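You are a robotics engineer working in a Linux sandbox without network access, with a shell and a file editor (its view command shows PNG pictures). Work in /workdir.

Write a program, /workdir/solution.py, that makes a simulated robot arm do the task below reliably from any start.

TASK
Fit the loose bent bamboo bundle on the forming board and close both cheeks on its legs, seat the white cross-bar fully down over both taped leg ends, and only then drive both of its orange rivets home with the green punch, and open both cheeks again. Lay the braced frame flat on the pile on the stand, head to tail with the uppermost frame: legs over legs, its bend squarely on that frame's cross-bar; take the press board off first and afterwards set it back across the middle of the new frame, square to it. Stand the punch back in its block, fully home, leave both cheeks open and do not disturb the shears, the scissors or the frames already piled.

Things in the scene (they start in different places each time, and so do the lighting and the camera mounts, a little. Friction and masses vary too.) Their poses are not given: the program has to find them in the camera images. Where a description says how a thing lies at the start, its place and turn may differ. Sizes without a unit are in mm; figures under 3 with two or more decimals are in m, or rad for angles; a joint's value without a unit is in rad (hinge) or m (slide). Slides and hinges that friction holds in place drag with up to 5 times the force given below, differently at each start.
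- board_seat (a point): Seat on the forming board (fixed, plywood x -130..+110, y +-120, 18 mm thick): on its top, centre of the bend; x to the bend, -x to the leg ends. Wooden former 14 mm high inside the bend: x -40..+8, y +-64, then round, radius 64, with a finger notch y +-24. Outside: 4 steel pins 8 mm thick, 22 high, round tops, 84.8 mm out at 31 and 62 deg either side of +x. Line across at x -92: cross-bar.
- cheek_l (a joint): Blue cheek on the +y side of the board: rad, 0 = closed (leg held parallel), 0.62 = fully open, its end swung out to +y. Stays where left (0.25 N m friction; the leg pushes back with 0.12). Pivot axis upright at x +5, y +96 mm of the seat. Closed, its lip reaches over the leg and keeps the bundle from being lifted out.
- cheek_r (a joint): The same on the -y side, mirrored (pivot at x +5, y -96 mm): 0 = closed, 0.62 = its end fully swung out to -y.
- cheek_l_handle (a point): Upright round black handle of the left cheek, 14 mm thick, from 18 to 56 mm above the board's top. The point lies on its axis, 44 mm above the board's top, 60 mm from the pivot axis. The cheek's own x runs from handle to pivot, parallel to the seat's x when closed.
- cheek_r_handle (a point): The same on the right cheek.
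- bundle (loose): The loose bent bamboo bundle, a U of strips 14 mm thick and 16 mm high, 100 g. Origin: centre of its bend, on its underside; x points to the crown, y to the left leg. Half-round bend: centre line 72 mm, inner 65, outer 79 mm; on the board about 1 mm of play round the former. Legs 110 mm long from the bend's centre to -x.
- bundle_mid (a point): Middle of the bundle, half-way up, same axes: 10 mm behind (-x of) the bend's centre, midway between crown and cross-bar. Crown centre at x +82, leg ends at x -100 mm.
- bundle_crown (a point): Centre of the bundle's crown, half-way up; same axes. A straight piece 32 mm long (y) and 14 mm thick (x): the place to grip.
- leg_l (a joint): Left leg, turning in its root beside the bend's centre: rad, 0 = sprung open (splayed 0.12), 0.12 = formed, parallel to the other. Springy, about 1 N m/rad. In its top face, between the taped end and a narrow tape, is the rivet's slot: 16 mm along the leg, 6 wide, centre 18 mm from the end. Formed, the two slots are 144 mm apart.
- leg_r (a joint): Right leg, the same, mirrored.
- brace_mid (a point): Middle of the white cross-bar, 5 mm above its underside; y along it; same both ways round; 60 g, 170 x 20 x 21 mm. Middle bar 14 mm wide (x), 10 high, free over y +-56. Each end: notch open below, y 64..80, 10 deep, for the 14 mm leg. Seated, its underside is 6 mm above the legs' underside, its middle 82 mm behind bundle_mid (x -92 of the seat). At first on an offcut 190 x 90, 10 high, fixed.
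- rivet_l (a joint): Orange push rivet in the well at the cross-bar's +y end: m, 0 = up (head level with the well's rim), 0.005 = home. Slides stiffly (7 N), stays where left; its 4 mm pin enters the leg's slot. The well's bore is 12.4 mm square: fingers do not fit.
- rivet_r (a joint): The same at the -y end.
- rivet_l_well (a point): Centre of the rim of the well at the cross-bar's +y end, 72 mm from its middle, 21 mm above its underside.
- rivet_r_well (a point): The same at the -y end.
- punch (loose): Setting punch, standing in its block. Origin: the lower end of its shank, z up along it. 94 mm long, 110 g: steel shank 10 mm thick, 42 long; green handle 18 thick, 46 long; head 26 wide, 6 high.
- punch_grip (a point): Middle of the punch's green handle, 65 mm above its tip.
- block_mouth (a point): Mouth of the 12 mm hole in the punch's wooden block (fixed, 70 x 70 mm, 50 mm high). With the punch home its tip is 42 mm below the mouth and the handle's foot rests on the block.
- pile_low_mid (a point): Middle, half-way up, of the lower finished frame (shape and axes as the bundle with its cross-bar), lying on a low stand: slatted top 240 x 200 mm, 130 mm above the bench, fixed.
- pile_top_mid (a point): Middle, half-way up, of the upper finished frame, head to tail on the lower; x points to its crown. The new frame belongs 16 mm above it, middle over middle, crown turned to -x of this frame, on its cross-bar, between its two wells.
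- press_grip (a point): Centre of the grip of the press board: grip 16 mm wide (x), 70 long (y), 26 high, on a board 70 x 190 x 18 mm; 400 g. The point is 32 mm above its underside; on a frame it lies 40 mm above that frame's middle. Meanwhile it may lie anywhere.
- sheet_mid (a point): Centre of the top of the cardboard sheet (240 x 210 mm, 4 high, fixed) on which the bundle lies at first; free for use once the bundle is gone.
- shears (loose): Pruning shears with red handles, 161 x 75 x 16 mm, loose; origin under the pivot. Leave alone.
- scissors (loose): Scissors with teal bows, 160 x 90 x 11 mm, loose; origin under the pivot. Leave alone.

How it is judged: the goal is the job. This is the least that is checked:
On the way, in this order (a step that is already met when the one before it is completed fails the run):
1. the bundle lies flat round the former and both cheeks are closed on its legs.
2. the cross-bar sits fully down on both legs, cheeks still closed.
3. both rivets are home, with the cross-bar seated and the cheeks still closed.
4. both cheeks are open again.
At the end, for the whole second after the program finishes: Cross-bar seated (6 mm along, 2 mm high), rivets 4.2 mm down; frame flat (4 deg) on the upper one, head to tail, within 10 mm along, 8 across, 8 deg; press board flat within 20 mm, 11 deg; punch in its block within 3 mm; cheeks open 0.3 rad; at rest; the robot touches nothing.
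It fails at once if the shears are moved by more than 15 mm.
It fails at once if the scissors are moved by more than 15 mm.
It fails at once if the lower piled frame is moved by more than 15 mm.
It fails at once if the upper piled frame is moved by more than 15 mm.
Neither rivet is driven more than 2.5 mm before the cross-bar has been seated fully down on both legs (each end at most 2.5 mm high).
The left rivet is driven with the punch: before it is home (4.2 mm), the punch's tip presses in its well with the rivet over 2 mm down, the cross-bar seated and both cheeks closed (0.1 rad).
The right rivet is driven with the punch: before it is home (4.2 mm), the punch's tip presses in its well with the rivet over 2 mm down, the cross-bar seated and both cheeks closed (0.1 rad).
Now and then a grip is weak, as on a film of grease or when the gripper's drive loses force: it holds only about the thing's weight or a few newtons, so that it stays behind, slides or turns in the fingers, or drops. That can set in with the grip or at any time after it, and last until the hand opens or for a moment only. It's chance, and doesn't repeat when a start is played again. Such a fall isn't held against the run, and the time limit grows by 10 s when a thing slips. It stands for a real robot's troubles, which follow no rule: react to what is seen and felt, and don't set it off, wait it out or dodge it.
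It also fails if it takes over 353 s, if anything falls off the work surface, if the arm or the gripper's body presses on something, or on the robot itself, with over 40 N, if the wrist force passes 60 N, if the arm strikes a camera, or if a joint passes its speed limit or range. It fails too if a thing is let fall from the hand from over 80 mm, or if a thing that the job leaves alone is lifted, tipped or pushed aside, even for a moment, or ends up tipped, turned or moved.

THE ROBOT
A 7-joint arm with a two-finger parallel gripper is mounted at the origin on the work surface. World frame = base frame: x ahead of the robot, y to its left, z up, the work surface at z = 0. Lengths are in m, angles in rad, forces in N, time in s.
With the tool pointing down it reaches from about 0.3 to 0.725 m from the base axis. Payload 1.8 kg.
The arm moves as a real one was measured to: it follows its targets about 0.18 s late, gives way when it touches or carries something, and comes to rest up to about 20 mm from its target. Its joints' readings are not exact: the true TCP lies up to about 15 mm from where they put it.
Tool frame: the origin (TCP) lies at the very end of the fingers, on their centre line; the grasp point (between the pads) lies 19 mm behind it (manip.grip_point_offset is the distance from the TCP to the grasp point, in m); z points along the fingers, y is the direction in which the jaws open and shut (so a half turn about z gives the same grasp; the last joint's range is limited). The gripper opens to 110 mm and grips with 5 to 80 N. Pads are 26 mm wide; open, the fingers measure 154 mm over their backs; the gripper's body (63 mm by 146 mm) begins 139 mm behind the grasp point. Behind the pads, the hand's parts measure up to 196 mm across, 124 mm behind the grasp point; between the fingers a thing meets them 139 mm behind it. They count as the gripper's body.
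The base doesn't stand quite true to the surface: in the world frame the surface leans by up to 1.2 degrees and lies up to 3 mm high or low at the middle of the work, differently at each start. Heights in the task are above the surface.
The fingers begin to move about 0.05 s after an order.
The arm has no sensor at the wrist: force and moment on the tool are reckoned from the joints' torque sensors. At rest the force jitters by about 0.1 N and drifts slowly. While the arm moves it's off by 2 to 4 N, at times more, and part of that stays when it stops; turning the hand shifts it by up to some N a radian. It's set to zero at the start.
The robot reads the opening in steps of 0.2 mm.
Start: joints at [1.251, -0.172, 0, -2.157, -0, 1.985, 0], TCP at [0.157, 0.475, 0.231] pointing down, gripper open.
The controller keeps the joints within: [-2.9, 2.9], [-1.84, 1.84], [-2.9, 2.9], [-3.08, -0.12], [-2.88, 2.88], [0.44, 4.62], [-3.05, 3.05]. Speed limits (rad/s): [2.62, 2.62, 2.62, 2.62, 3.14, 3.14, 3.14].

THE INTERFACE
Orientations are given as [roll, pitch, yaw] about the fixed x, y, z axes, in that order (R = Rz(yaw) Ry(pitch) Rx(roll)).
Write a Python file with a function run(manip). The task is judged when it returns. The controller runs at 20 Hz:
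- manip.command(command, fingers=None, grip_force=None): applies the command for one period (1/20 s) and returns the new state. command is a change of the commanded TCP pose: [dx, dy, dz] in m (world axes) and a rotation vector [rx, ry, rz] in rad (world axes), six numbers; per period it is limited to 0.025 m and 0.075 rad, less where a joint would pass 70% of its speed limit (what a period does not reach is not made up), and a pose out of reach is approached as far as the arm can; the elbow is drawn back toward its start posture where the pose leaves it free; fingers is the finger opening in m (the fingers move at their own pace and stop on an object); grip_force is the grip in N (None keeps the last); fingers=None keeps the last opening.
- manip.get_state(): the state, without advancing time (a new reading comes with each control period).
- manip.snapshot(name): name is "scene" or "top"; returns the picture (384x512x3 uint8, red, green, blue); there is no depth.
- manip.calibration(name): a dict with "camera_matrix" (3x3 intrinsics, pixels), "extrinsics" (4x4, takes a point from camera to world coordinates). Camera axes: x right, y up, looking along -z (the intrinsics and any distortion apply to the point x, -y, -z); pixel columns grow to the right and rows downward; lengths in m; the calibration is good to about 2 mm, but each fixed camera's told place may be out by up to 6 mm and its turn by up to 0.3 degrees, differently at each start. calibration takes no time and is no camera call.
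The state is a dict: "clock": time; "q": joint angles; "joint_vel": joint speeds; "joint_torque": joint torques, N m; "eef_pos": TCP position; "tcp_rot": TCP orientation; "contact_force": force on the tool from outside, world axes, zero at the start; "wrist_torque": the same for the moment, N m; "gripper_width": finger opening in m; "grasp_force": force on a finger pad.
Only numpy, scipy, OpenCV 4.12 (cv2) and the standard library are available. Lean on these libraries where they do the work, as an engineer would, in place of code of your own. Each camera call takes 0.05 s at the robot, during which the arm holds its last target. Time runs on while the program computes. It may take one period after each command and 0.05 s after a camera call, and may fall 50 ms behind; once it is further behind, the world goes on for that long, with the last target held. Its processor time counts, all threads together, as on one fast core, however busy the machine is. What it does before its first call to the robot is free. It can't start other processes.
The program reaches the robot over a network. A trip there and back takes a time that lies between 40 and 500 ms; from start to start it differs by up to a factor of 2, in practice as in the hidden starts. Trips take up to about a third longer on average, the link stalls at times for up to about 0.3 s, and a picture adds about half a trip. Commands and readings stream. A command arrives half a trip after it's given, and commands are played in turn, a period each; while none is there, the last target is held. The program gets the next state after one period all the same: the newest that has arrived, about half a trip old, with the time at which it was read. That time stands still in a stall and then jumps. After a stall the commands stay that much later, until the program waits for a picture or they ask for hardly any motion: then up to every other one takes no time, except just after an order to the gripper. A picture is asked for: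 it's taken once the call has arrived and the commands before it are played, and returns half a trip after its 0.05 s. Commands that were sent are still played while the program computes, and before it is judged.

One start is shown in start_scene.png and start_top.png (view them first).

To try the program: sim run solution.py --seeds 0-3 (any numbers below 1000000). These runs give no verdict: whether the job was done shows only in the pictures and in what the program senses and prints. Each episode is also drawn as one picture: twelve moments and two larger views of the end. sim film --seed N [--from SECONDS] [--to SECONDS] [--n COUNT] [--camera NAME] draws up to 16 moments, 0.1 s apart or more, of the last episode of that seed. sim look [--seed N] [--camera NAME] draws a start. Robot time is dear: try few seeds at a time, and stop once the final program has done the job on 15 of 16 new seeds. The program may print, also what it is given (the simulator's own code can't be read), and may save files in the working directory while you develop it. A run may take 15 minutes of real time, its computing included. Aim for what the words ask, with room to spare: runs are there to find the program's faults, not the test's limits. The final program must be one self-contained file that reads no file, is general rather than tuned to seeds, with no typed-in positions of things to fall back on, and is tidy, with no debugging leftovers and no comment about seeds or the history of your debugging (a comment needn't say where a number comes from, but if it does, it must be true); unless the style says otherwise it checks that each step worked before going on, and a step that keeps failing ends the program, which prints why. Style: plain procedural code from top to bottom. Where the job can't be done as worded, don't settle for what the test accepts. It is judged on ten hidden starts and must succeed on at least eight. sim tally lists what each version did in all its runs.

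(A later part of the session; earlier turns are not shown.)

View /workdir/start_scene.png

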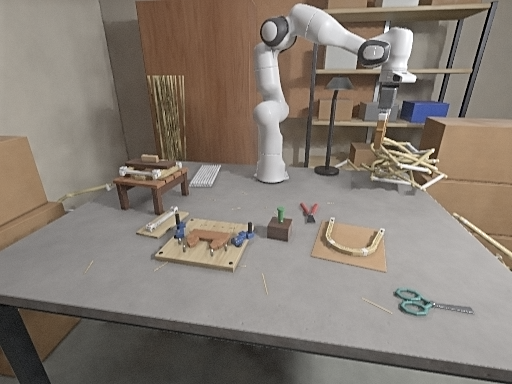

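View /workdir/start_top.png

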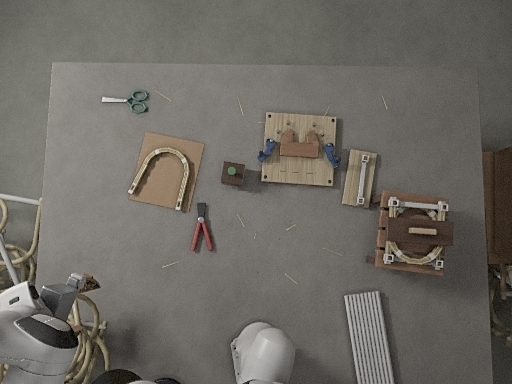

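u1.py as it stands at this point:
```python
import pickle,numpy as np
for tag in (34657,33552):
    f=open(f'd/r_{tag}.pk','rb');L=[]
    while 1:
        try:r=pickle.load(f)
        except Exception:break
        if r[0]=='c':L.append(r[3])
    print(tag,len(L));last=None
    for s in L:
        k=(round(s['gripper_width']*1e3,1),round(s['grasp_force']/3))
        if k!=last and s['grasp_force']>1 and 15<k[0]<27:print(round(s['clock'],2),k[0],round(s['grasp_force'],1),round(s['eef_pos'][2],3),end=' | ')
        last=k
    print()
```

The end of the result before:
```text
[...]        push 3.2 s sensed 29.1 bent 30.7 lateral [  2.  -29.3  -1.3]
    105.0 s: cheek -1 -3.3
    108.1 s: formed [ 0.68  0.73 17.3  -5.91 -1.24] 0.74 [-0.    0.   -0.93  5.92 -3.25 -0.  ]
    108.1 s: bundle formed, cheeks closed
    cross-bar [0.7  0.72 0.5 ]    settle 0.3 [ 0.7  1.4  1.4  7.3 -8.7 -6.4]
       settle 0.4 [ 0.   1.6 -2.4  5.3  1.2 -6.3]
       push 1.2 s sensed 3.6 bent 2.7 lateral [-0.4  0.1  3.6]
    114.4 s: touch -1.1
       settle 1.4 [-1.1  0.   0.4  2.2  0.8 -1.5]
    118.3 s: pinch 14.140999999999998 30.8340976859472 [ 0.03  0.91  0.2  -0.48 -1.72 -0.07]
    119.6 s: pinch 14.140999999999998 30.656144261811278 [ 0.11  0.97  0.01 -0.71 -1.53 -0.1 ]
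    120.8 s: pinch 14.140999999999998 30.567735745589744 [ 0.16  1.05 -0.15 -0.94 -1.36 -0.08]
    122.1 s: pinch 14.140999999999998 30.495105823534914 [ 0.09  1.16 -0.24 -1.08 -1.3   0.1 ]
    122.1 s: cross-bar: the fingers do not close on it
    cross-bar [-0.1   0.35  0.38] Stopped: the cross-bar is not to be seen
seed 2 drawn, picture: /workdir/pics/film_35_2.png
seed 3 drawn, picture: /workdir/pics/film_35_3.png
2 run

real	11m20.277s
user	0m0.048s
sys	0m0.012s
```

```bash
cd /workdir && export OMP_NUM_THREADS=1 OPENBLAS_NUM_THREADS=1; nproc; cat > u1.py <<'E'
exec(open('lg.py').read())
log,ims=load(32752)
last=None
for l in log:
    s=l[2];k=(round(s['gripper_width']*1e3,1),round(s['grasp_force']/3))
    if k!=last and (35<s['clock']<66 or s['clock']>116):print(round(s['clock'],2),k[0],round(s['grasp_force'],1),round(height(l[3])*1e3,1),end=' | ')
    last=k
print([(i,v.name,round(v.t,1)) for i,v in enumerate(ims)])
out=[cv2.resize(ims[i].raw,None,fx=1.8,fy=1.8,interpolation=cv2.INTER_CUBIC) for i in (-1,-2)]
log,ims=load(33552)
print([(i,v.name,round(v.t,1)) for i,v in enumerate(ims)])
for v in ims[:2]+ims[-5:]:
    low,(w,h),area=window(S.cameras[v.name],placed(S.pile,PILE),18)
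    out.append(cv2.resize(v.raw[area],None,fx=4,fy=4,interpolation=cv2.INTER_CUBIC))
sheet(out,'m0.png')
E
python3 u1.py
```

View /workdir/m0.png

View /workdir/pics/film_35_2.png

```text
1
36.48 33.1 0.0 5.5 | 36.52 20.0 0.0 5.4 | 36.58 12.5 14.5 5.3 | 36.73 12.4 15.1 5.3 | 36.95 11.6 27.8 5.3 | 37.18 11.5 26.1 5.3 | 38.19 11.3 25.9 16.7 | 38.23 11.1 26.0 19.8 | 38.27 10.9 26.0 21.8 | 38.33 10.4 26.1 23.4 | 38.39 9.7 26.1 26.4 | 38.43 8.4 26.1 29.0 | 38.48 3.9 0.0 31.3 | 38.52 1.6 0.0 35.1 | 38.58 0.5 0.0 39.3 | 52.5 0.5 2.0 19.9 | 53.71 0.5 0.1 19.7 | 54.1 7.3 0.0 30.1 | 54.15 23.3 0.0 32.0 | 54.2 34.2 0.0 33.4 | 54.25 37.9 0.0 34.7 | 54.3 39.4 0.0 36.2 | 54.33 39.7 0.0 38.3 | 54.39 39.9 0.0 40.0 | 63.58 39.4 0.0 4.6 | 63.65 22.9 0.0 4.6 | 63.7 12.5 14.8 4.4 | 64.1 9.5 70.8 4.4 | 64.15 9.1 71.9 4.4 | 117.25 43.0 0.0 25.2 | 117.33 20.0 4.0 25.1 | 117.36 14.5 31.0 25.1 | 117.42 14.1 30.8 25.3 | 117.81 19.0 3.4 25.3 | 117.86 33.5 0.0 25.3 | 117.92 43.0 0.0 25.4 | 117.95 44.2 0.0 25.4 | 117.96 44.6 0.0 25.4 | 118.12 46.0 0.0 25.4 | 118.53 41.2 0.0 25.4 | 118.57 29.0 0.0 25.4 | 118.61 15.2 32.0 25.4 | 118.66 14.1 30.7 25.4 | 119.07 17.2 7.2 25.5 | 119.12 31.1 0.0 25.5 | 119.17 40.8 0.0 25.5 | 119.22 44.2 0.0 25.6 | 119.27 45.3 0.0 25.6 | 119.32 45.8 0.0 25.6 | 119.57 46.0 0.0 25.6 | 119.81 36.9 0.0 25.6 | 119.87 17.0 18.6 25.6 | 119.91 14.1 30.6 25.6 | 120.32 14.7 21.2 25.7 | 120.35 20.9 1.4 25.7 | 120.42 38.7 0.0 25.7 | 120.47 43.9 0.0 25.7 | 120.52 45.1 0.0 25.7 | 120.56 45.6 0.0 25.7 | 120.6 45.8 0.0 25.7 | 120.66 46.0 0.0 25.7 | 120.97 45.5 0.0 25.6 | 121.0 39.2 0.0 25.6 | 121.07 17.0 18.5 25.6 | 121.11 14.1 30.6 25.7 | 121.52 14.7 21.1 25.7 | 121.57 25.8 0.2 25.7 | 121.62 39.7 0.0 25.7 | 121.67 43.5 0.0 25.7 | 121.72 45.1 0.0 25.7 | 121.77 45.6 0.0 25.7 | 121.82 45.8 0.0 25.8 | 121.87 46.0 0.0 25.7 | [(0, 'scene', 0), (1, 'top', 0), (2, 'top', 5.8), (3, 'top', 8.4), (4, 'scene', 11.1), (5, 'scene', 14.2), (6, 'top', 16.8), (7, 'scene', 17.2), (8, 'scene', 19.4),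 (9, 'top', 42.4), (10, 'scene', 42.4), (11, 'top', 108.1), (12, 'scene', 108.1), (13, 'top', 126.7), (14, 'scene', 126.7)]
[(0, 'scene', 0), (1, 'top', 0), (2, 'top', 5.0), (3, 'top', 7.7), (4, 'scene', 10.3), (5, 'scene', 13.2), (6, 'top', 15.8), (7, 'scene', 16.0), (8, 'scene', 18.2), (9, 'top', 80.1), (10, 'scene', 80.1), (11, 'top', 119.5), (12, 'scene', 139.8), (13, 'scene', 143.2), (14, 'scene', 150.8), (15, 'scene', 154.2), (16, 'scene', 158.6), (17, 'scene', 162.0), (18, 'top', 213.6), (19, 'top', 236.6), (20, 'top', 254.4), (21, 'top', 272.4), (22, 'top', 289.3)]
```

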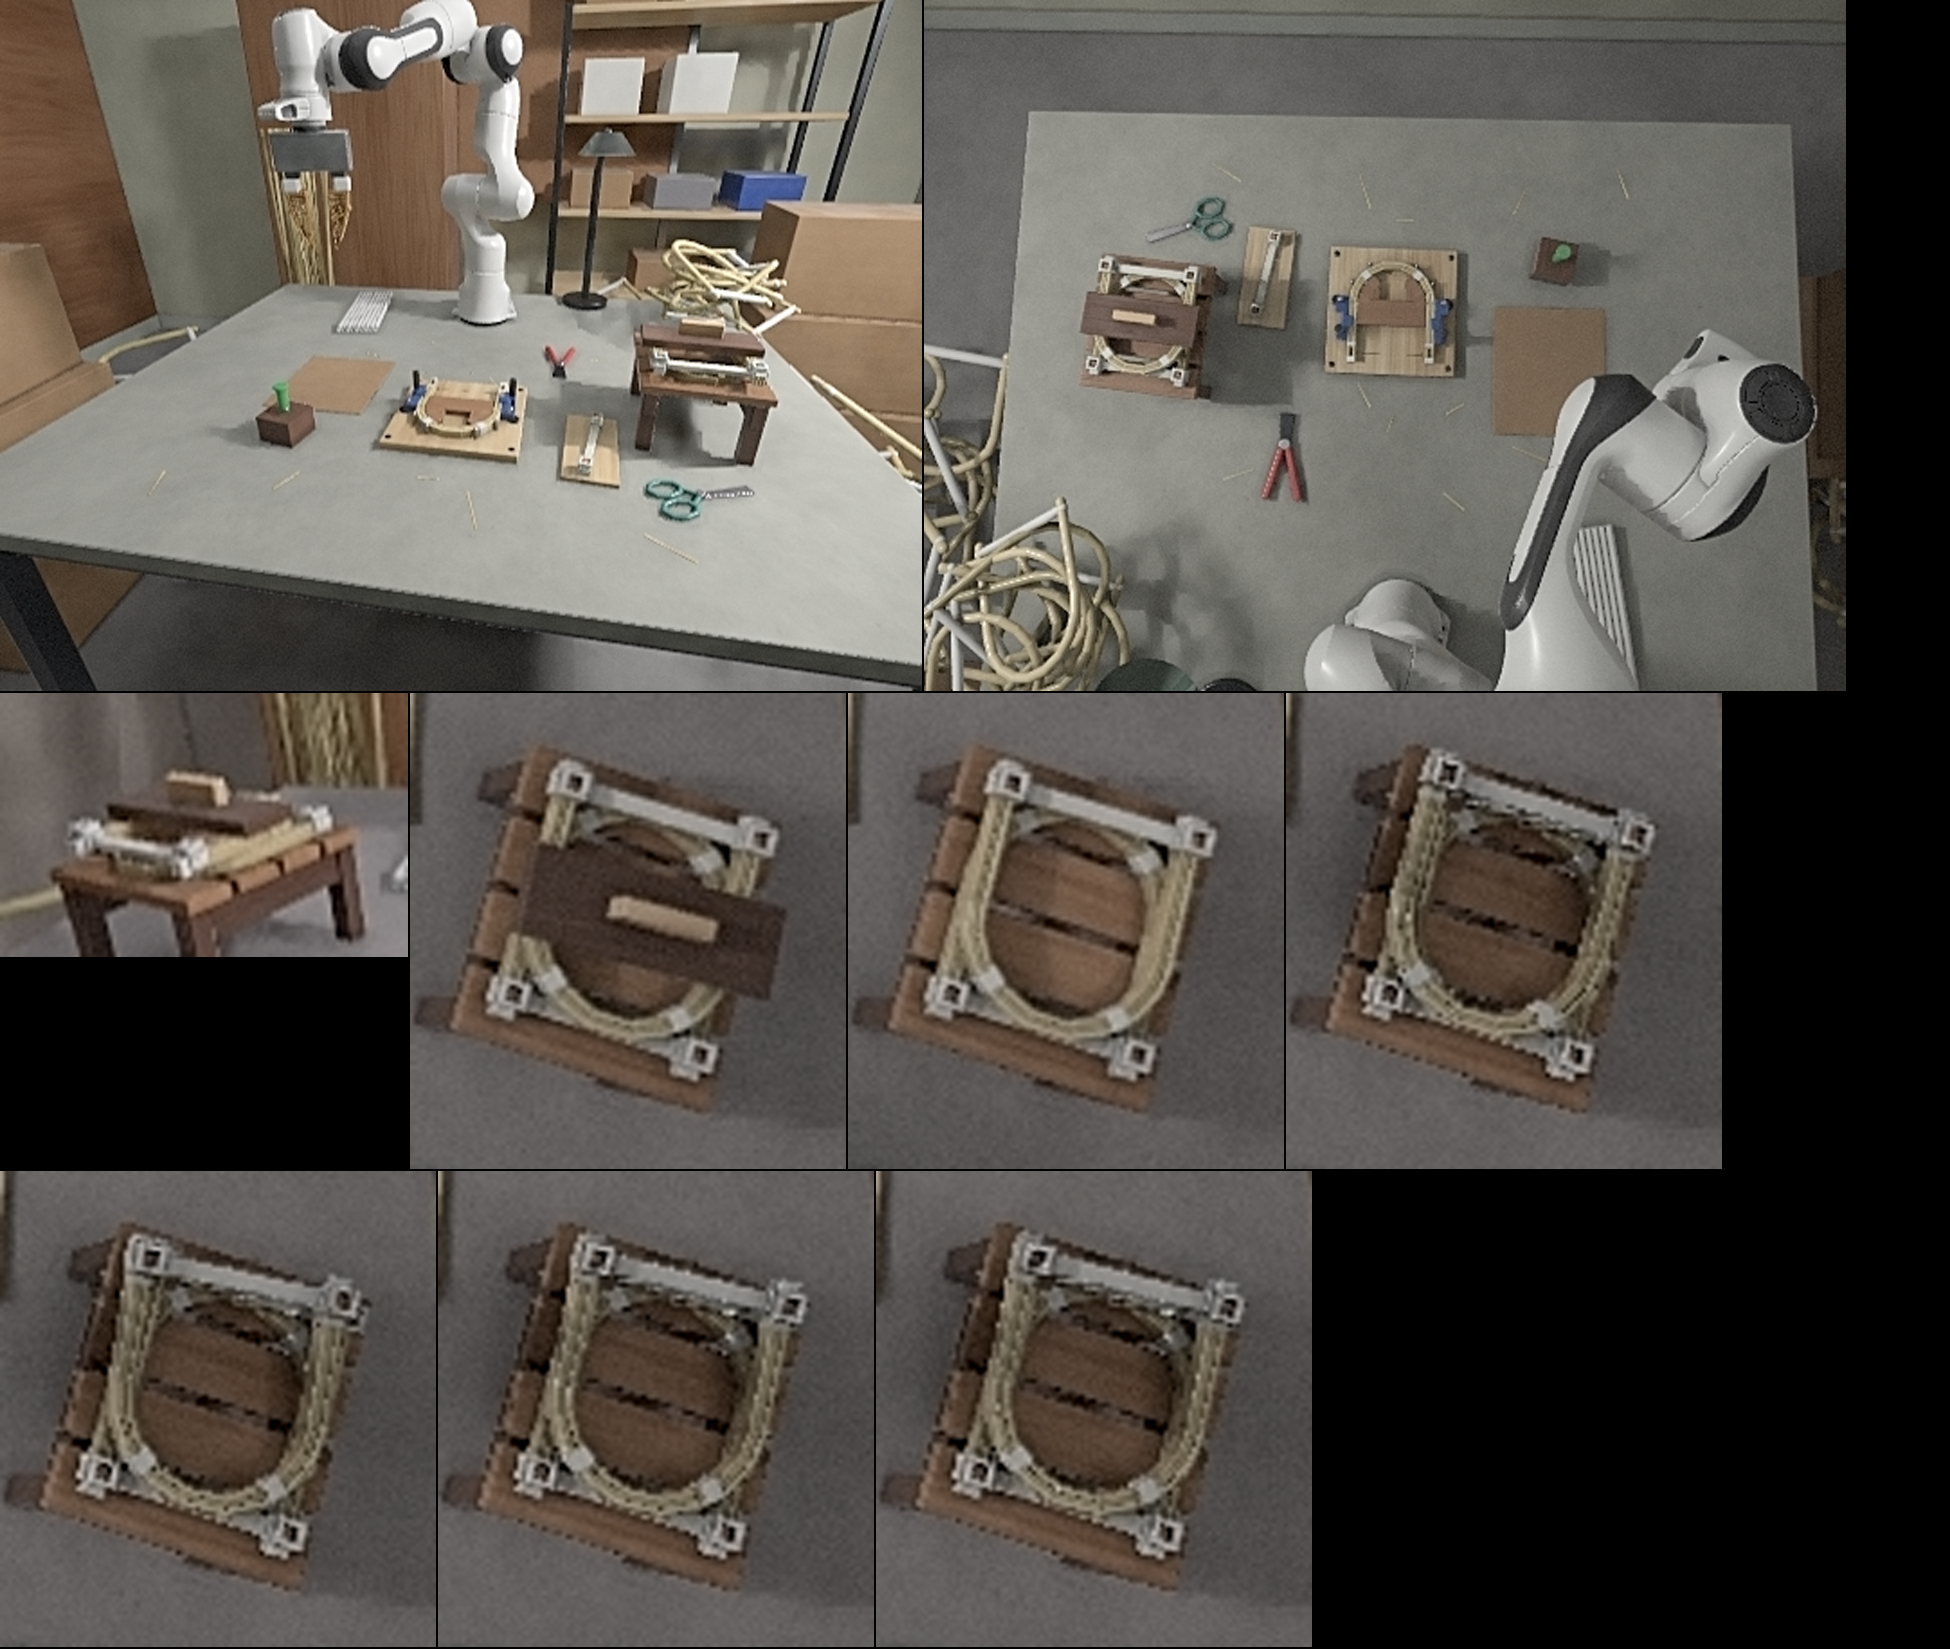

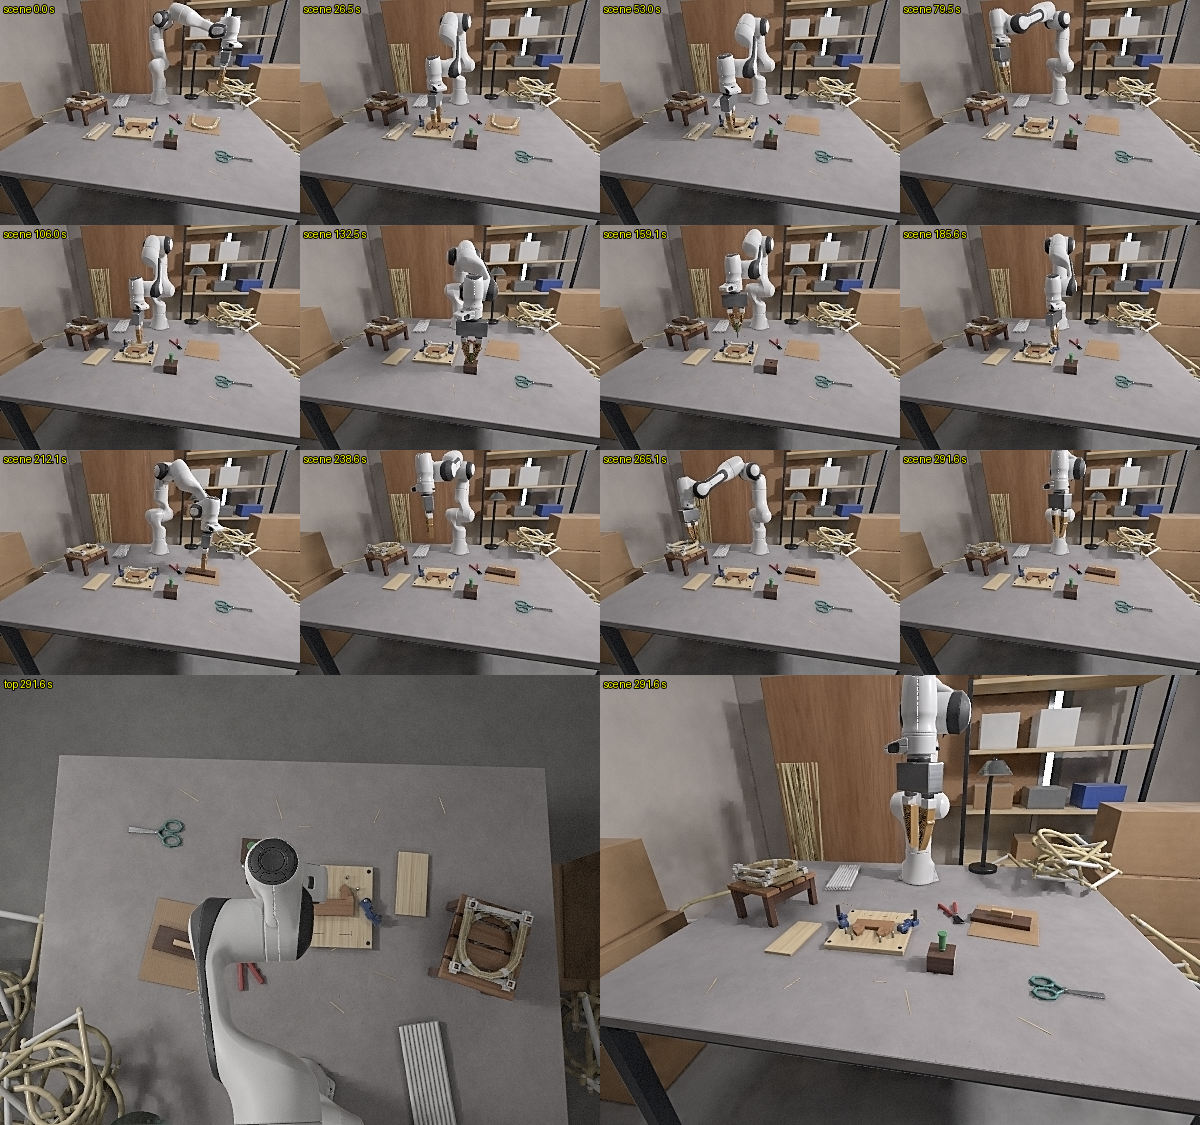

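```bash
cd /workdir && export OMP_NUM_THREADS=1 OPENBLAS_NUM_THREADS=1; cat > u2.py <<'E'
exec(open('lg.py').read())
for tag in (34993,33552,32752):
    log,ims=load(tag);x=S.unknowns
    print(tag,x[:23]*1e3,S.board[:2,3],S.sheet[:2,3])
    cameras,bench,things=unpack(x)
    for name,source,mount,seen,W in S.sightings:
        T=seen@inverse(cameras[name][1])@(things[source] if isinstance(source,str) else true_frames(source,x)[7])@mount
        d=np.r_[T[:3,3],Rotation.from_matrix(T[:3,:3]).as_rotvec()]
        print('  ',name,source if isinstance(source,str) else source['eef_pos'],d*1e3,'sd',np.sqrt(np.diag(inverse(W.T@W)))*1e3)
    for st,fr,ax,val in S.touches:print('  touch',fr,st['eef_pos'],((inverse(things.get(fr,bench))@true_frames(st,x)[7])[ax,3]-val)*1e3)
    # scale of the board in the top picture
    for v in (ims[1],ims[0]):
        p=fit(lambda p:placed(S.board@pose(p[0],p[1],0,p[2])@np.diag([1+p[3],1+p[4],1,1]),BOARD),[.001,.001,.01,.01,.01],[.01,.01,.1,.05,.05],[v])[0];print('  scale',v.name,p*1e3)
    p=fit(lambda p:placed(on_bench(S.sheet,.004)@pose(p[0],p[1],0,p[2])@np.diag([1+p[3],1+p[4],1,1]),SHEET),[.001,.001,.01,.01,.01],[.01,.01,.1,.05,.05],[ims[1]])[0];print('  sheet',p*1e3)
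E
python3 u2.py
```

```text
34993 [  2.59  10.44  -2.89   6.1   14.38 -12.64  -2.81   0.83   0.05   1.86  -1.96   2.44  -0.79   1.58  -2.23  -0.94  -5.99  -7.42   1.38   2.16  -1.08  14.36   0.39] [ 0.59 -0.07] [ 0.39 -0.39]
   top board [ -0.01  -1.56 -13.51 -68.04 -13.57  -0.04] sd [ 0.42  0.4  15.02 11.31 11.29  2.37]
   top block [  0.16   0.15 -20.08   2.27  14.74   1.5 ] sd [ 0.43  0.43 15.4  29.75 29.61  7.91]
   scene board [  0.03  -1.03 -11.62   2.77   5.8   -0.71] sd [ 0.41  0.41 15.01 11.23 11.28  2.35]
   scene block [  0.12   0.26 -15.61  43.2   -7.56  -0.2 ] sd [ 0.41  0.42 15.05 29.66 29.71  6.23]
   top [0.72 0.26 0.29] [ 0.36 -0.01  8.92 -3.15 -9.68 -5.95] sd [ 0.44  0.42 15.12 19.9  20.04  5.21]
   top [ 0.73 -0.26  0.3 ] [ -0.32  -0.11   9.85   6.04 -11.16   2.08] sd [ 0.42  0.41 15.1  19.65 19.8   4.4 ]
   scene [ 0.67 -0.04  0.15] [-0.81 -0.23 10.21 17.69 -6.52 -4.02] sd [ 0.4   0.41 15.03 20.05 19.83  4.17]
   scene [0.67 0.03 0.16] [ 0.52  0.32 -0.3   3.38 12.47  1.63] sd [ 0.41  0.43 15.08 19.59 19.52  4.17]
   top [ 0.33 -0.01  0.14] [-0.11  1.23  9.85  9.29  1.77  2.65] sd [ 0.43  0.41 15.16 19.82 20.16  4.69]
   scene [ 0.33 -0.01  0.14] [ -1.68  -0.78  -3.83  -6.77   9.66 -12.12] sd [ 1.15  1.43 23.01 22.48 22.56 11.73]
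   scene [ 0.4  -0.    0.12] [ 0.2   0.5   0.73  4.02 10.91 -1.97] sd [ 0.42  0.52 15.15 24.21 20.41  4.88]
  touch bench [ 0.57 -0.08  0.03] 0.12733665070969666
  touch board [ 0.58 -0.07  0.03] 0.07498852456709615
  touch bench [ 0.47 -0.41  0.01] 0.08879226389726068
  touch bench [ 0.68 -0.32  0.03] -0.10600573177049072
  scale top [-0.14 -0.56  6.75 -4.18 -6.56]
  scale scene [  1.46   0.16   5.9  -19.81 -15.32]
  sheet [ 13.4   -7.58 -12.52 -21.95  -9.14]
33552 [-4.76  5.94  7.23  2.11  7.66 -9.67 -5.92  0.48 -1.64  0.5  -4.48  2.    0.65 -0.67 -2.   -6.04  0.51  0.32  2.01  2.01 12.3   3.76  0.59] [ 0.52 -0.08] [0.39 0.34]
   top board [ -0.01  -0.45 -11.01 -10.08 -15.85   0.06] sd [ 0.41  0.41 15.01 11.46 11.49  2.31]
   top block [  0.07  -0.07 -20.39  -7.18  -7.19   4.73] sd [ 0.41  0.41 15.16 29.53 29.57  7.09]
   scene board [ -0.01  -0.44 -11.35   0.61   6.45  -0.64] sd [ 0.41  0.41 15.02 11.24 11.32  2.35]
   scene block [ -0.05  -0.16 -24.9    6.82  36.42 -19.1 ] sd [ 0.43  0.45 15.15 30.07 30.05  6.7 ]
   top [0.72 0.26 0.29] [  0.2   -0.23  10.69  -0.85 -12.76  -1.2 ] sd [ 0.45  0.43 15.22 20.09 20.39  5.73]
   top [ 0.73 -0.26  0.3 ] [-0.62  0.14  6.34 -7.92 -2.46 -1.32] sd [ 0.43  0.41 15.14 19.74 20.01  4.54]
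   scene [ 0.67 -0.04  0.15] [-0.66 -0.07  0.62 16.01 -6.56  1.46] sd [ 0.41  0.47 15.09 22.77 20.46  5.32]
   scene [0.66 0.04 0.15] [ 0.72  0.37  2.34  8.13 -0.1   3.26] sd [ 0.42  0.5  15.69 19.89 19.61  5.32]
   top [0.32 0.   0.14] [ 0.32  1.14  3.52  2.99 -7.52  0.48] sd [ 0.46  0.43 15.31 20.28 20.6   5.49]
   scene [0.32 0.   0.14] [ 1.04  0.1   2.2  17.84 -2.73  0.21] sd [ 0.58  0.67 16.43 20.88 20.35  6.27]
   scene [ 0.39 -0.    0.11] [-1.12 -0.33  6.58 12.58  7.22 21.75] sd [ 0.43  0.58 15.25 25.45 20.67  5.46]
  touch bench [ 0.5  -0.08  0.02] 0.05232250141245717
  touch board [ 0.5  -0.08  0.02] 0.04696671337010849
  touch bench [0.47 0.33 0.02] 0.07428882207781255
  touch bench [ 0.66 -0.34  0.02] 0.006300760463696237
  scale top [-0.43 -0.36 -1.16 -9.84 -5.93]
  scale scene [  0.96   0.48   1.39 -19.61 -12.42]
  sheet [ -1.69  -6.44  -1.57   6.86 -73.84]
32752 [  1.75  14.06   0.05   4.46  11.17 -13.05   1.51   2.79  -1.25   1.78  -0.21   0.46  -1.17  -0.19   2.03  -3.1    1.58  -3.72   2.24  -0.79   2.38 -15.49  -0.42] [0.58 0.02] [ 0.45 -0.28]
   top board [  0.37  -0.8   -7.22 -19.07  -7.19   1.01] sd [ 0.41  0.41 15.02 11.45 11.64  2.37]
   top block [ -0.39  -0.05 -10.88   1.67 -15.35   5.33] sd [ 0.41  0.42 15.34 29.55 29.69  7.38]
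   scene board [ 0.33 -0.1   1.23  7.12  8.92 -2.49] sd [ 0.41  0.41 15.02 11.25 11.34  2.35]
   scene block [ -0.44  -0.66 -27.05   7.62   2.2  -17.59] sd [ 0.42  0.42 15.1  29.97 30.21  7.01]
   top [0.72 0.26 0.29] [ 0.31  0.11  7.03  1.66 -8.21 -6.4 ] sd [ 0.49  0.44 15.34 20.23 20.75  5.83]
   top [ 0.73 -0.26  0.3 ] [-0.16 -0.11  9.64 -5.32 -2.84 -1.38] sd [ 0.42  0.41 15.08 19.65 19.79  4.24]
   scene [ 0.67 -0.04  0.15] [-0.66 -0.17  4.53 20.81 -3.78 -1.54] sd [ 0.41  0.49 15.11 22.94 20.62  5.41]
   scene [0.67 0.04 0.15] [ 0.34  0.35  1.13  1.94 10.1  -1.99] sd [ 0.42  0.49 15.44 19.87 19.61  4.92]
   top [ 0.32 -0.01  0.14] [ 0.    1.5   6.63 -6.6  -5.13  8.29] sd [ 0.44  0.42 15.18 19.97 20.17  4.64]
   scene [ 0.32 -0.01  0.14] [ -0.91   0.05  -1.39   5.99   4.33 -20.42] sd [ 1.16  1.71 21.84 24.32 22.09 17.18]
   scene [0.39 0.   0.12] [ 0.08  1.43  4.23 11.07  4.38 -8.16] sd [ 0.44  0.54 15.25 26.26 20.91  5.44]
  touch bench [0.56 0.02 0.02] 0.7236545556664719
  touch board [0.57 0.02 0.03] 0.09439967184753095
  touch bench [ 0.54 -0.27  0.01] -0.06498640720809835
  touch bench [0.56 0.27 0.03] -0.08874965438844182
  scale top [-0.45  0.49 -1.79 -9.67 -5.4 ]
  scale scene [  0.23  -0.17   1.48 -15.01  -6.15]
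  sheet [  6.37   4.69  -0.28  12.74 -26.57]
```

```bash
cd /workdir && export OMP_NUM_THREADS=1 OPENBLAS_NUM_THREADS=1; cat t13.py; cat > u3.py <<'E'
exec(open('lg.py').read())
import time
def misfit(view,model,area_model):
    camera=S.cameras[view.name];low,(w,h),area=window(camera,area_model,3)
    labels=draw(model,lambda p:(project(camera,p)-low+.5)*SUB-.5,(h*SUB,w*SUB))
    used=np.unique(labels);cover=np.dstack([cv2.resize(np.float32(labels==k),(w,h),interpolation=cv2.INTER_AREA) for k in used])
    out=[]
    for band,pb,mb in ((np.s_[:1], .85, .75), (np.s_[1:], .3, 1.6)):
        seen,usual=channels(view.image[area]),channels(PALETTE[used])
        c,rest=explain(blur(seen[...,band],pb),blur(cover,mb),usual[:,band],False)
        out.append((rest**2).sum(1).mean())
    return out
def test(view,press):
    res=[];ov=[]
    for turn in (0,np.pi):
        T = on_bench(at_level(S.pile, .146), .146) @ pose(yaw=turn) @ pose(.010)
        ex=placed(T@PRESS_SEAT,PRESS) if press is not None else []
        if press is not None: ex=placed(press,PRESS)
        def both(x):
            return T @ inverse(NEXT_FRAME) @ pose(x[0], x[1], 0, x[2]), T @ pose(x[3], x[4], 0, x[5])
        st=placed(on_bench(T@pose(-.01),.13),[prism(rect(-120,120,-100,100),-10,0,'former')])
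        fr=both(fit(lambda x: st+[part for P in both(x) for part in placed(P, FRAME)]+ex,[.0012, .0012, .012] * 2, [.01, .01, .1] * 2, [view])[0])
        m=[part for P in fr for part in placed(P, FRAME)]
        res.append([align(view,m+ex,0,True)[0],align(view,m+ex,0)[0],*misfit(view,st+m+ex,placed(S.pile,PILE))]);ov.append(overlay(view,st+m,4))
    print(np.array(res).T.ravel(),'d',np.diff(res,axis=0),offset(fr[0],fr[1]@inverse(NEXT_FRAME))[[0,1,5]]*1e3);return ov
log,ims=load(33552);out=test(ims[18],None)
for s in range(16):
    im,c=pickle.load(open(f'd/s{s}.pk','rb'));S.manip=SimpleNamespace(calibration=lambda n:c[n],snapshot=lambda n:im[n][0])
    import io,contextlib
    with contextlib.redirect_stdout(io.StringIO()):
        survey();press=find("press board", S.first["top"], PRESS, .162, np.degrees(heading(S.pile)) + np.arange(-15, 16, 5), round_about(S.pile, .04))
    o=test(S.first['top'],press)
    if s<5:out+=o
sheet(out,'m0.png')
E
python3 u3.py
```

View /workdir/m0.png

```text
exec(open('lg.py').read())
import time;cv2.setNumThreads(1)
K={}
for l in (0,4,8,12):K.update(pickle.load(open(f'd/keep{l}.pk','rb')))
for s in range(int(sys.argv[1]),16,4):
    im,c=pickle.load(open(f'd/s{s}.pk','rb'));S.manip=SimpleNamespace(calibration=lambda n:c[n],snapshot=lambda n:im[n][0]);t=time.process_time();survey();calibrate();P=K[s][2];v=S.first['top']
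    print('\n ',s,round(time.process_time()-t,1),[int(norm(a[:2,3]-P[b][:2,3])*1e3) for a,b in((S.board,'board'),(S.block,'block'),(S.sheet,'sheet'),(S.offcut,'offcut'),(S.pile,'press'))],end=' ');t=time.process_time()
    T=find('bar',v,BAR,.01,range(0,180,5),avoid=[(S.pile,.15)],thin=True,tries=6);print(int(norm(T[:2,3]-P['bar'][:2,3])*1e3),round(time.process_time()-t,1),end=' ')
    T=find('bundle',v,BUNDLE,.004,range(-48,49,6),round_about(S.sheet,.07),thin=True);print(int(norm(T[:2,3]-P['bundle'][:2,3])*1e3))
[  0.55   0.54   0.71   0.75 249.32 231.09  46.08  30.43] d [[ -0.01   0.04 -18.23 -15.66]] [  0.66  -1.86 -18.74]
[  0.6    0.62   0.84   0.87 267.77 227.32  41.29  26.51] d [[  0.02   0.03 -40.45 -14.77]] [-1.01 -1.44 -3.09]
[  0.49   0.52   0.69   0.74 450.9  363.83  27.31  19.21] d [[  0.03   0.04 -87.07  -8.11]] [-0.14 -0.54 -8.2 ]
[  0.59   0.62   0.82   0.85 218.55 191.01  31.05  20.22] d [[  0.03   0.03 -27.55 -10.83]] [  0.24  -1.13 -18.93]
[  0.46   0.51   0.74   0.76 623.55 509.81  32.4   21.21] d [[   0.05    0.03 -113.74  -11.19]] [ -0.61  -0.93 -13.68]
[  0.55   0.58   0.79   0.82 364.2  328.81  27.48  14.85] d [[  0.03   0.03 -35.39 -12.63]] [-1.   -0.26 -8.43]
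[  0.48   0.51   0.72   0.76 770.1  648.33  43.58  28.51] d [[   0.03    0.05 -121.78  -15.07]] [ 1.25  1.68 -2.69]
[  0.59   0.63   0.81   0.85 207.15 165.93  30.25  17.58] d [[  0.04   0.04 -41.22 -12.67]] [ 0.4  -1.54 11.25]
[  0.47   0.53   0.74   0.78 706.15 568.13  41.05  23.38] d [[   0.05    0.05 -138.02  -17.67]] [ 2.52 -0.2  12.5 ]
[  0.61   0.63   0.84   0.87 291.11 260.58  31.54  20.57] d [[  0.02   0.03 -30.53 -10.97]] [ -0.92  -2.24 -24.96]
[   0.34    0.44    0.68    0.69 1159.8  1029.88   37.95   25.33] d [[   0.1     0.02 -129.92  -12.61]] [-1.57  1.63  3.77]
[  0.59   0.62   0.84   0.87 286.95 252.35  47.42  31.47] d [[  0.03   0.04 -34.6  -15.95]] [  1.62   0.27 -17.37]
[  0.55   0.58   0.78   0.82 385.33 341.13  38.05  25.57] d [[  0.03   0.04 -44.2  -12.48]] [ 0.98 -0.77 24.76]
[  0.35   0.42   0.66   0.67 796.57 684.15  35.47  20.38] d [[   0.07    0.01 -112.42  -15.1 ]] [-1.89  1.48  7.47]
[  0.4    0.43   0.69   0.74 569.18 445.93  32.42  14.28] d [[   0.04    0.05 -123.26  -18.13]] [ 1.13  1.87 -1.81]
[  0.4    0.46   0.67   0.7  947.74 863.09  33.23  20.8 ] d [[  0.06   0.03 -84.64 -12.43]] [ 1.63 -1.51 16.61]
[  0.64   0.68   0.82   0.85 284.82 258.09  33.65  25.08] d [[  0.04   0.03 -26.74  -8.57]] [ 1.98  2.17 -0.54]
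```

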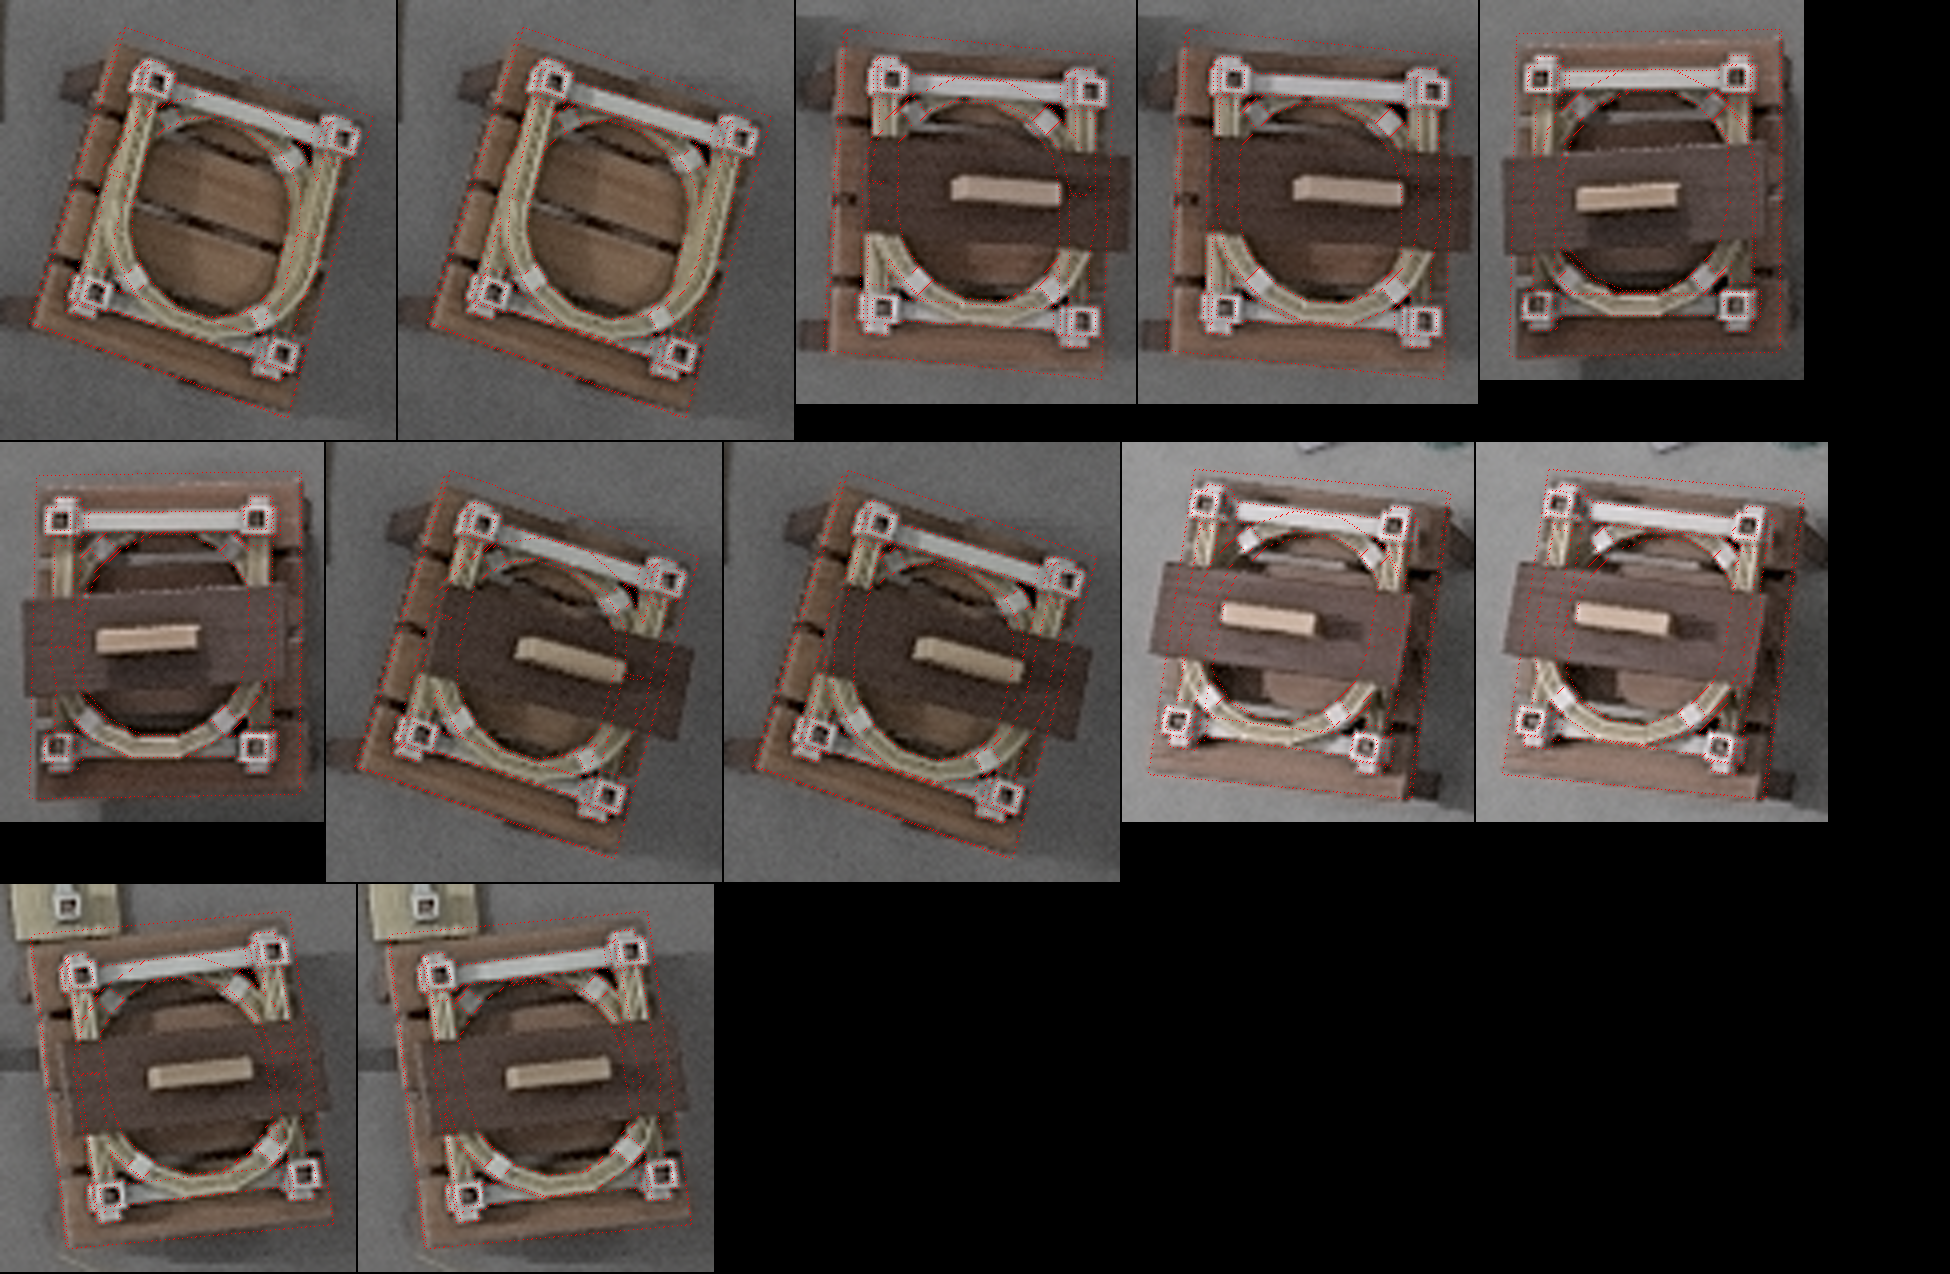

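```bash
cd /workdir && export OMP_NUM_THREADS=1 OPENBLAS_NUM_THREADS=1; python3 - <<'E'
s=open('u3.py').read()
s=s.replace("st+[part for P in both(x)","[part for P in both(x)")
s=s.replace("res.append([align(view,m+ex,0,True)[0],align(view,m+ex,0)[0],*misfit(view,st+m+ex,placed(S.pile,PILE))])","v2=SimpleNamespace(**{**vars(view),'brightness':.15});v3=SimpleNamespace(**{**vars(view),'brightness':0});res.append([align(view,m+ex,0)[0],align(v2,m+ex,0)[0],align(v3,m+ex,0)[0]])")
open('u4.py','w').write(s)
E
python3 u4.py
```

```text
[0.71 0.75 0.81 0.86 0.81 0.87] d [[0.04 0.06 0.06]] [  0.66  -1.73 -20.75]
[0.84 0.87 0.83 0.87 0.83 0.87] d [[0.03 0.04 0.04]] [-1.05 -1.49 -2.76]
[0.69 0.74 0.82 0.86 0.82 0.86] d [[0.04 0.04 0.04]] [-0.38 -0.3  -6.76]
[0.82 0.85 0.82 0.86 0.82 0.86] d [[0.03 0.05 0.05]] [  0.18  -1.12 -19.6 ]
[0.73 0.76 0.84 0.88 0.85 0.89] d [[0.03 0.04 0.04]] [ -0.7   -0.62 -15.36]
[0.79 0.82 0.81 0.86 0.81 0.86] d [[0.03 0.05 0.05]] [-0.99 -0.31 -9.33]
[0.71 0.76 0.79 0.86 0.79 0.87] d [[0.05 0.07 0.08]] [ 1.26  1.65 -3.51]
[0.81 0.85 0.79 0.85 0.79 0.85] d [[0.04 0.06 0.06]] [ 0.27 -1.48 12.95]
[0.74 0.78 0.83 0.89 0.83 0.9 ] d [[0.05 0.06 0.07]] [ 2.66 -0.23 15.1 ]
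[0.84 0.87 0.84 0.88 0.84 0.88] d [[0.03 0.04 0.04]] [ -0.92  -2.11 -25.05]
[0.65 0.69 0.84 0.87 0.85 0.88] d [[0.04 0.03 0.03]] [-1.71  1.64  2.76]
[0.84 0.87 0.83 0.89 0.83 0.89] d [[0.04 0.06 0.06]] [  1.56   0.24 -16.79]
[0.78 0.82 0.82 0.88 0.83 0.88] d [[0.04 0.05 0.05]] [ 0.97 -0.77 24.9 ]
[0.65 0.66 0.76 0.83 0.77 0.84] d [[0.01 0.07 0.07]] [-2.16  1.6   9.94]
[0.69 0.75 0.8  0.87 0.81 0.88] d [[0.05 0.07 0.07]] [ 1.08  1.72 -3.6 ]
[0.66 0.7  0.73 0.83 0.74 0.84] d [[0.04 0.1  0.11]] [ 1.43 -1.21 14.07]
[0.82 0.85 0.82 0.87 0.82 0.87] d [[0.03 0.05 0.05]] [ 1.87  1.96 -2.37]
```

```bash
cd /workdir && export OMP_NUM_THREADS=1 OPENBLAS_NUM_THREADS=1; cat > u1.py <<'E'
exec(open('lg.py').read())
log,ims=load(33552)
out=[]
for i in range(12,18):
    v=ims[i];T=log[v.n+1][3];g=pose(z=.046)@DOWN
    m=placed(T@inverse(g),PUNCH)
    low,(w,h),area=window(S.cameras['scene'],m,10);k=10
    a=cv2.resize(v.image[area],None,fx=k,fy=k,interpolation=cv2.INTER_CUBIC).clip(0,255).astype(np.uint8)
    lab=draw(m,lambda p:(project(S.cameras['scene'],p)-low+.5)*k-.5,a.shape[:2])
    a[(cv2.morphologyEx(lab,cv2.MORPH_GRADIENT,np.ones((2,2)))>0)&(np.indices(lab.shape).sum(0)%4==0)]=255,0,0
    out.append(a)
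sheet(out,'m0.png')
L=[l for l in log if 138<=l[2]['clock']<=157];t=np.array([l[2]['clock'] for l in L])
P=np.array([offset(l[3]@DOWN,S.board) for l in L])*1e3
f=lambda p:np.c_[p[:,0]+92,abs(p[:,1])-72].clip(-7,7)
plot('pl.png',[('tcp',t,f(P)),('z',t,(P[:,2]-73).clip(-9,4)),('F',t,[l[2]['contact_force'] for l in L])],W=1900,H=220)
a=cv2.imread('m0.png');b=cv2.imread('pl.png');cv2.imwrite('m0.png',np.vstack([a[:,:1900],b]))
E
python3 u1.py
```

View /workdir/m0.png

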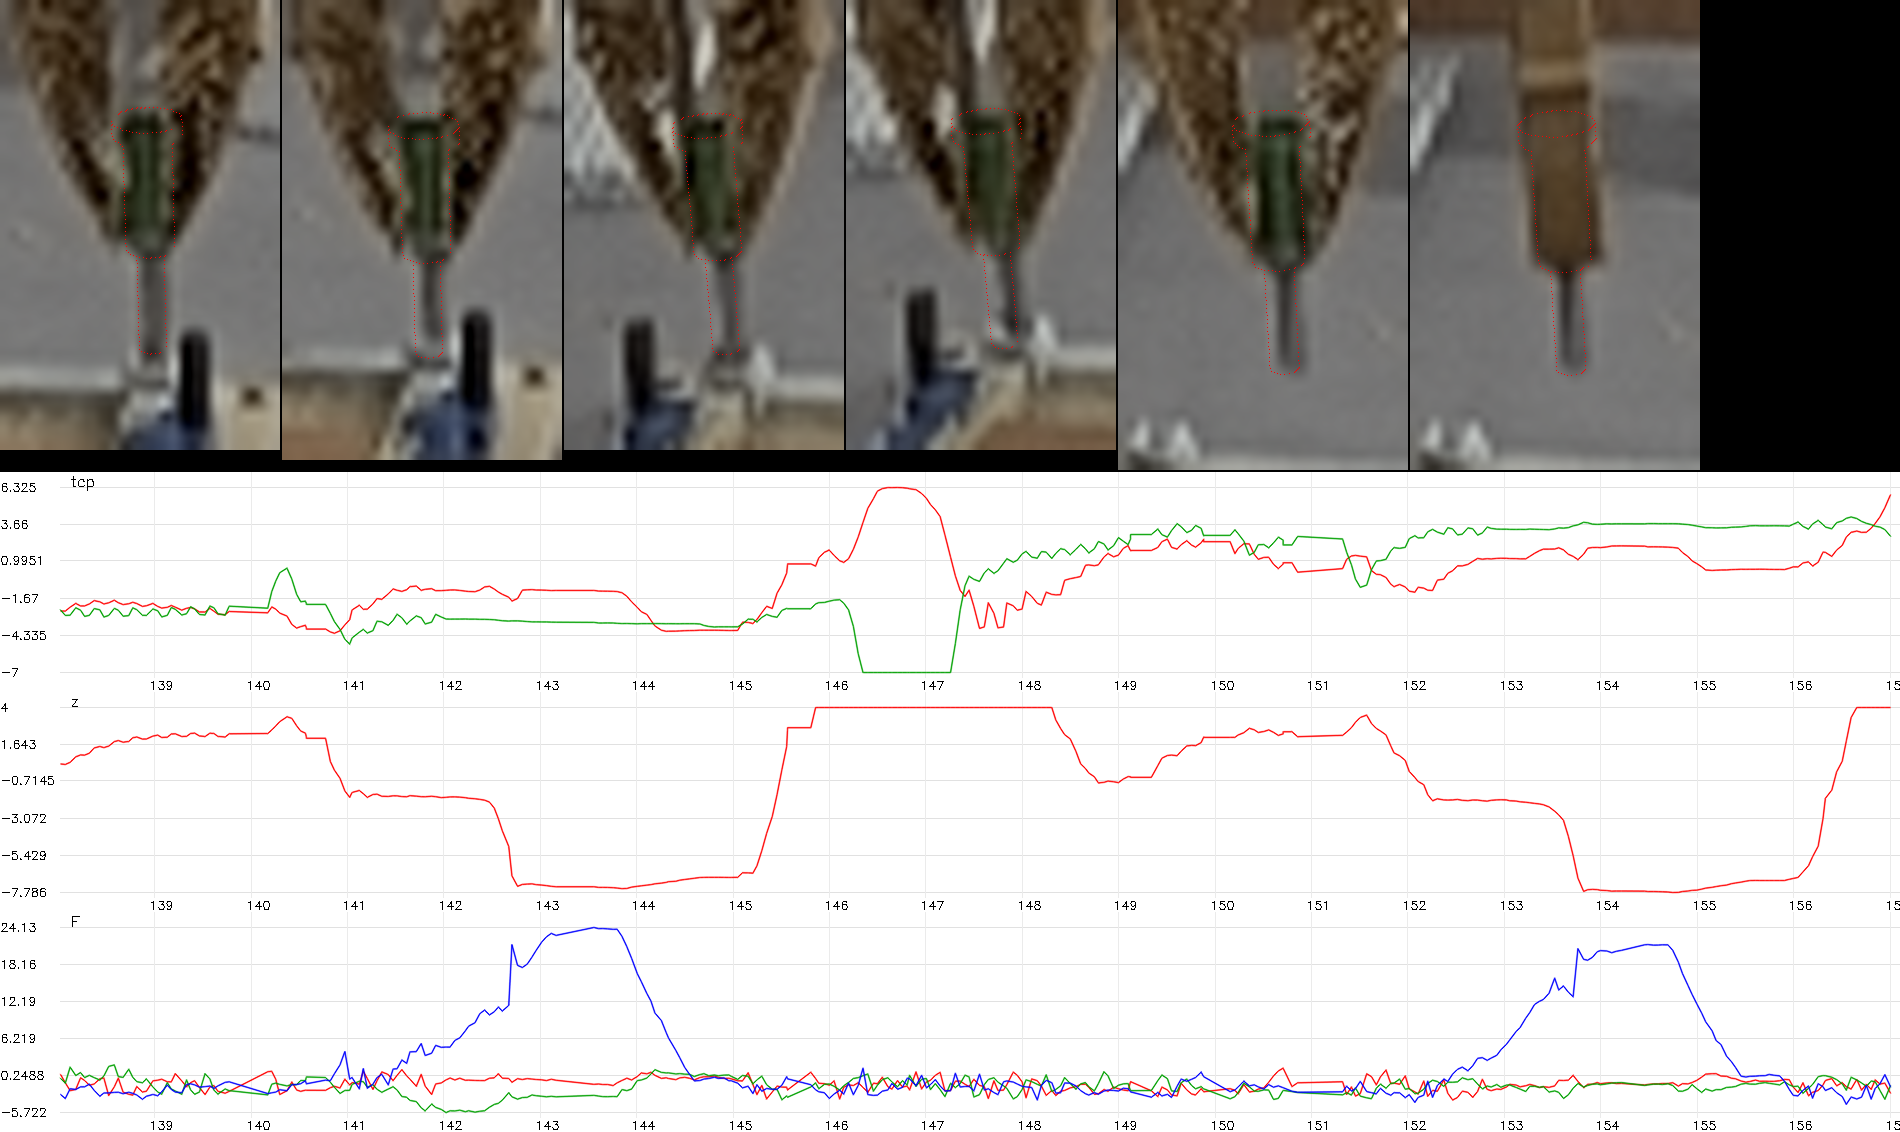

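```bash
cd /workdir && export OMP_NUM_THREADS=1 OPENBLAS_NUM_THREADS=1; cat > u5.py <<'E'
exec(open('lg.py').read())
log,ims=load(33552)
view=ims[17];hand=log[view.n+1][3];eye=S.cameras['scene'][1][:3,3]
fingers = placed(hand, finger_model(.018, apply(inverse(hand), eye)))
grip=pose(z=.046)@DOWN
head=pose(z=.091)
for z0,a0 in ((0,0),(.008,0),(-.01,.1),(.004,-.15)):
    T0=hand@inverse(grip)@pose(z=z0)@head@pose(tilt=(0,a0))@inverse(head)
    def hung(x):return T0@pose(x[0],0,x[1])@head@pose(tilt=(0,x[2]))@inverse(head)
    shank=[prism(disc(4),0,42,'dark')]
    starts=[(0,z,a) for z in np.arange(-.016,.017,.004) for a in np.arange(-.3,.31,.025)]
    import time;t=time.time()
    T0=hung(max(starts,key=lambda x:align(view,fingers[:2]+placed(hung(x),shank)+fingers[2:],0,True)[0]))
    print(offset(T0,hand@inverse(grip))*1e3,time.time()-t)
    for sp in (.001,.003):
      x=fit(lambda x:fingers[:2]+placed(hung(x),PUNCH)+fingers[2:],[.0012,.0012,.015],[sp,.005,.05],[view])[0]
      print('  ',offset(hung(x),hand@inverse(grip))*1e3)
E
python3 u5.py
```

```text
[-0.  0.  0.  0.  0. -0.] 0.5502285957336426
   [  1.46   0.     1.46   0.   -19.     0.  ]
   [  1.57   0.     1.55   0.   -25.36   0.  ]
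[-0.  0. -0.  0.  0. -0.] 0.5650105476379395
   [  1.46   0.     1.46   0.   -19.     0.  ]
   [  1.57   0.     1.55   0.   -25.36   0.  ]
[ 0.8   0.   -2.04  0.    0.   -0.  ] 0.6116013526916504
   [  1.36   0.     1.37   0.   -12.63   0.  ]
   [  1.27   0.     1.49   0.   -21.6   -0.  ]
[0.6  0.   0.04 0.   0.   0.  ] 0.5506021976470947
   [  1.28   0.     1.5    0.   -12.97   0.  ]
   [  1.42   0.     1.58   0.   -21.58   0.  ]
```

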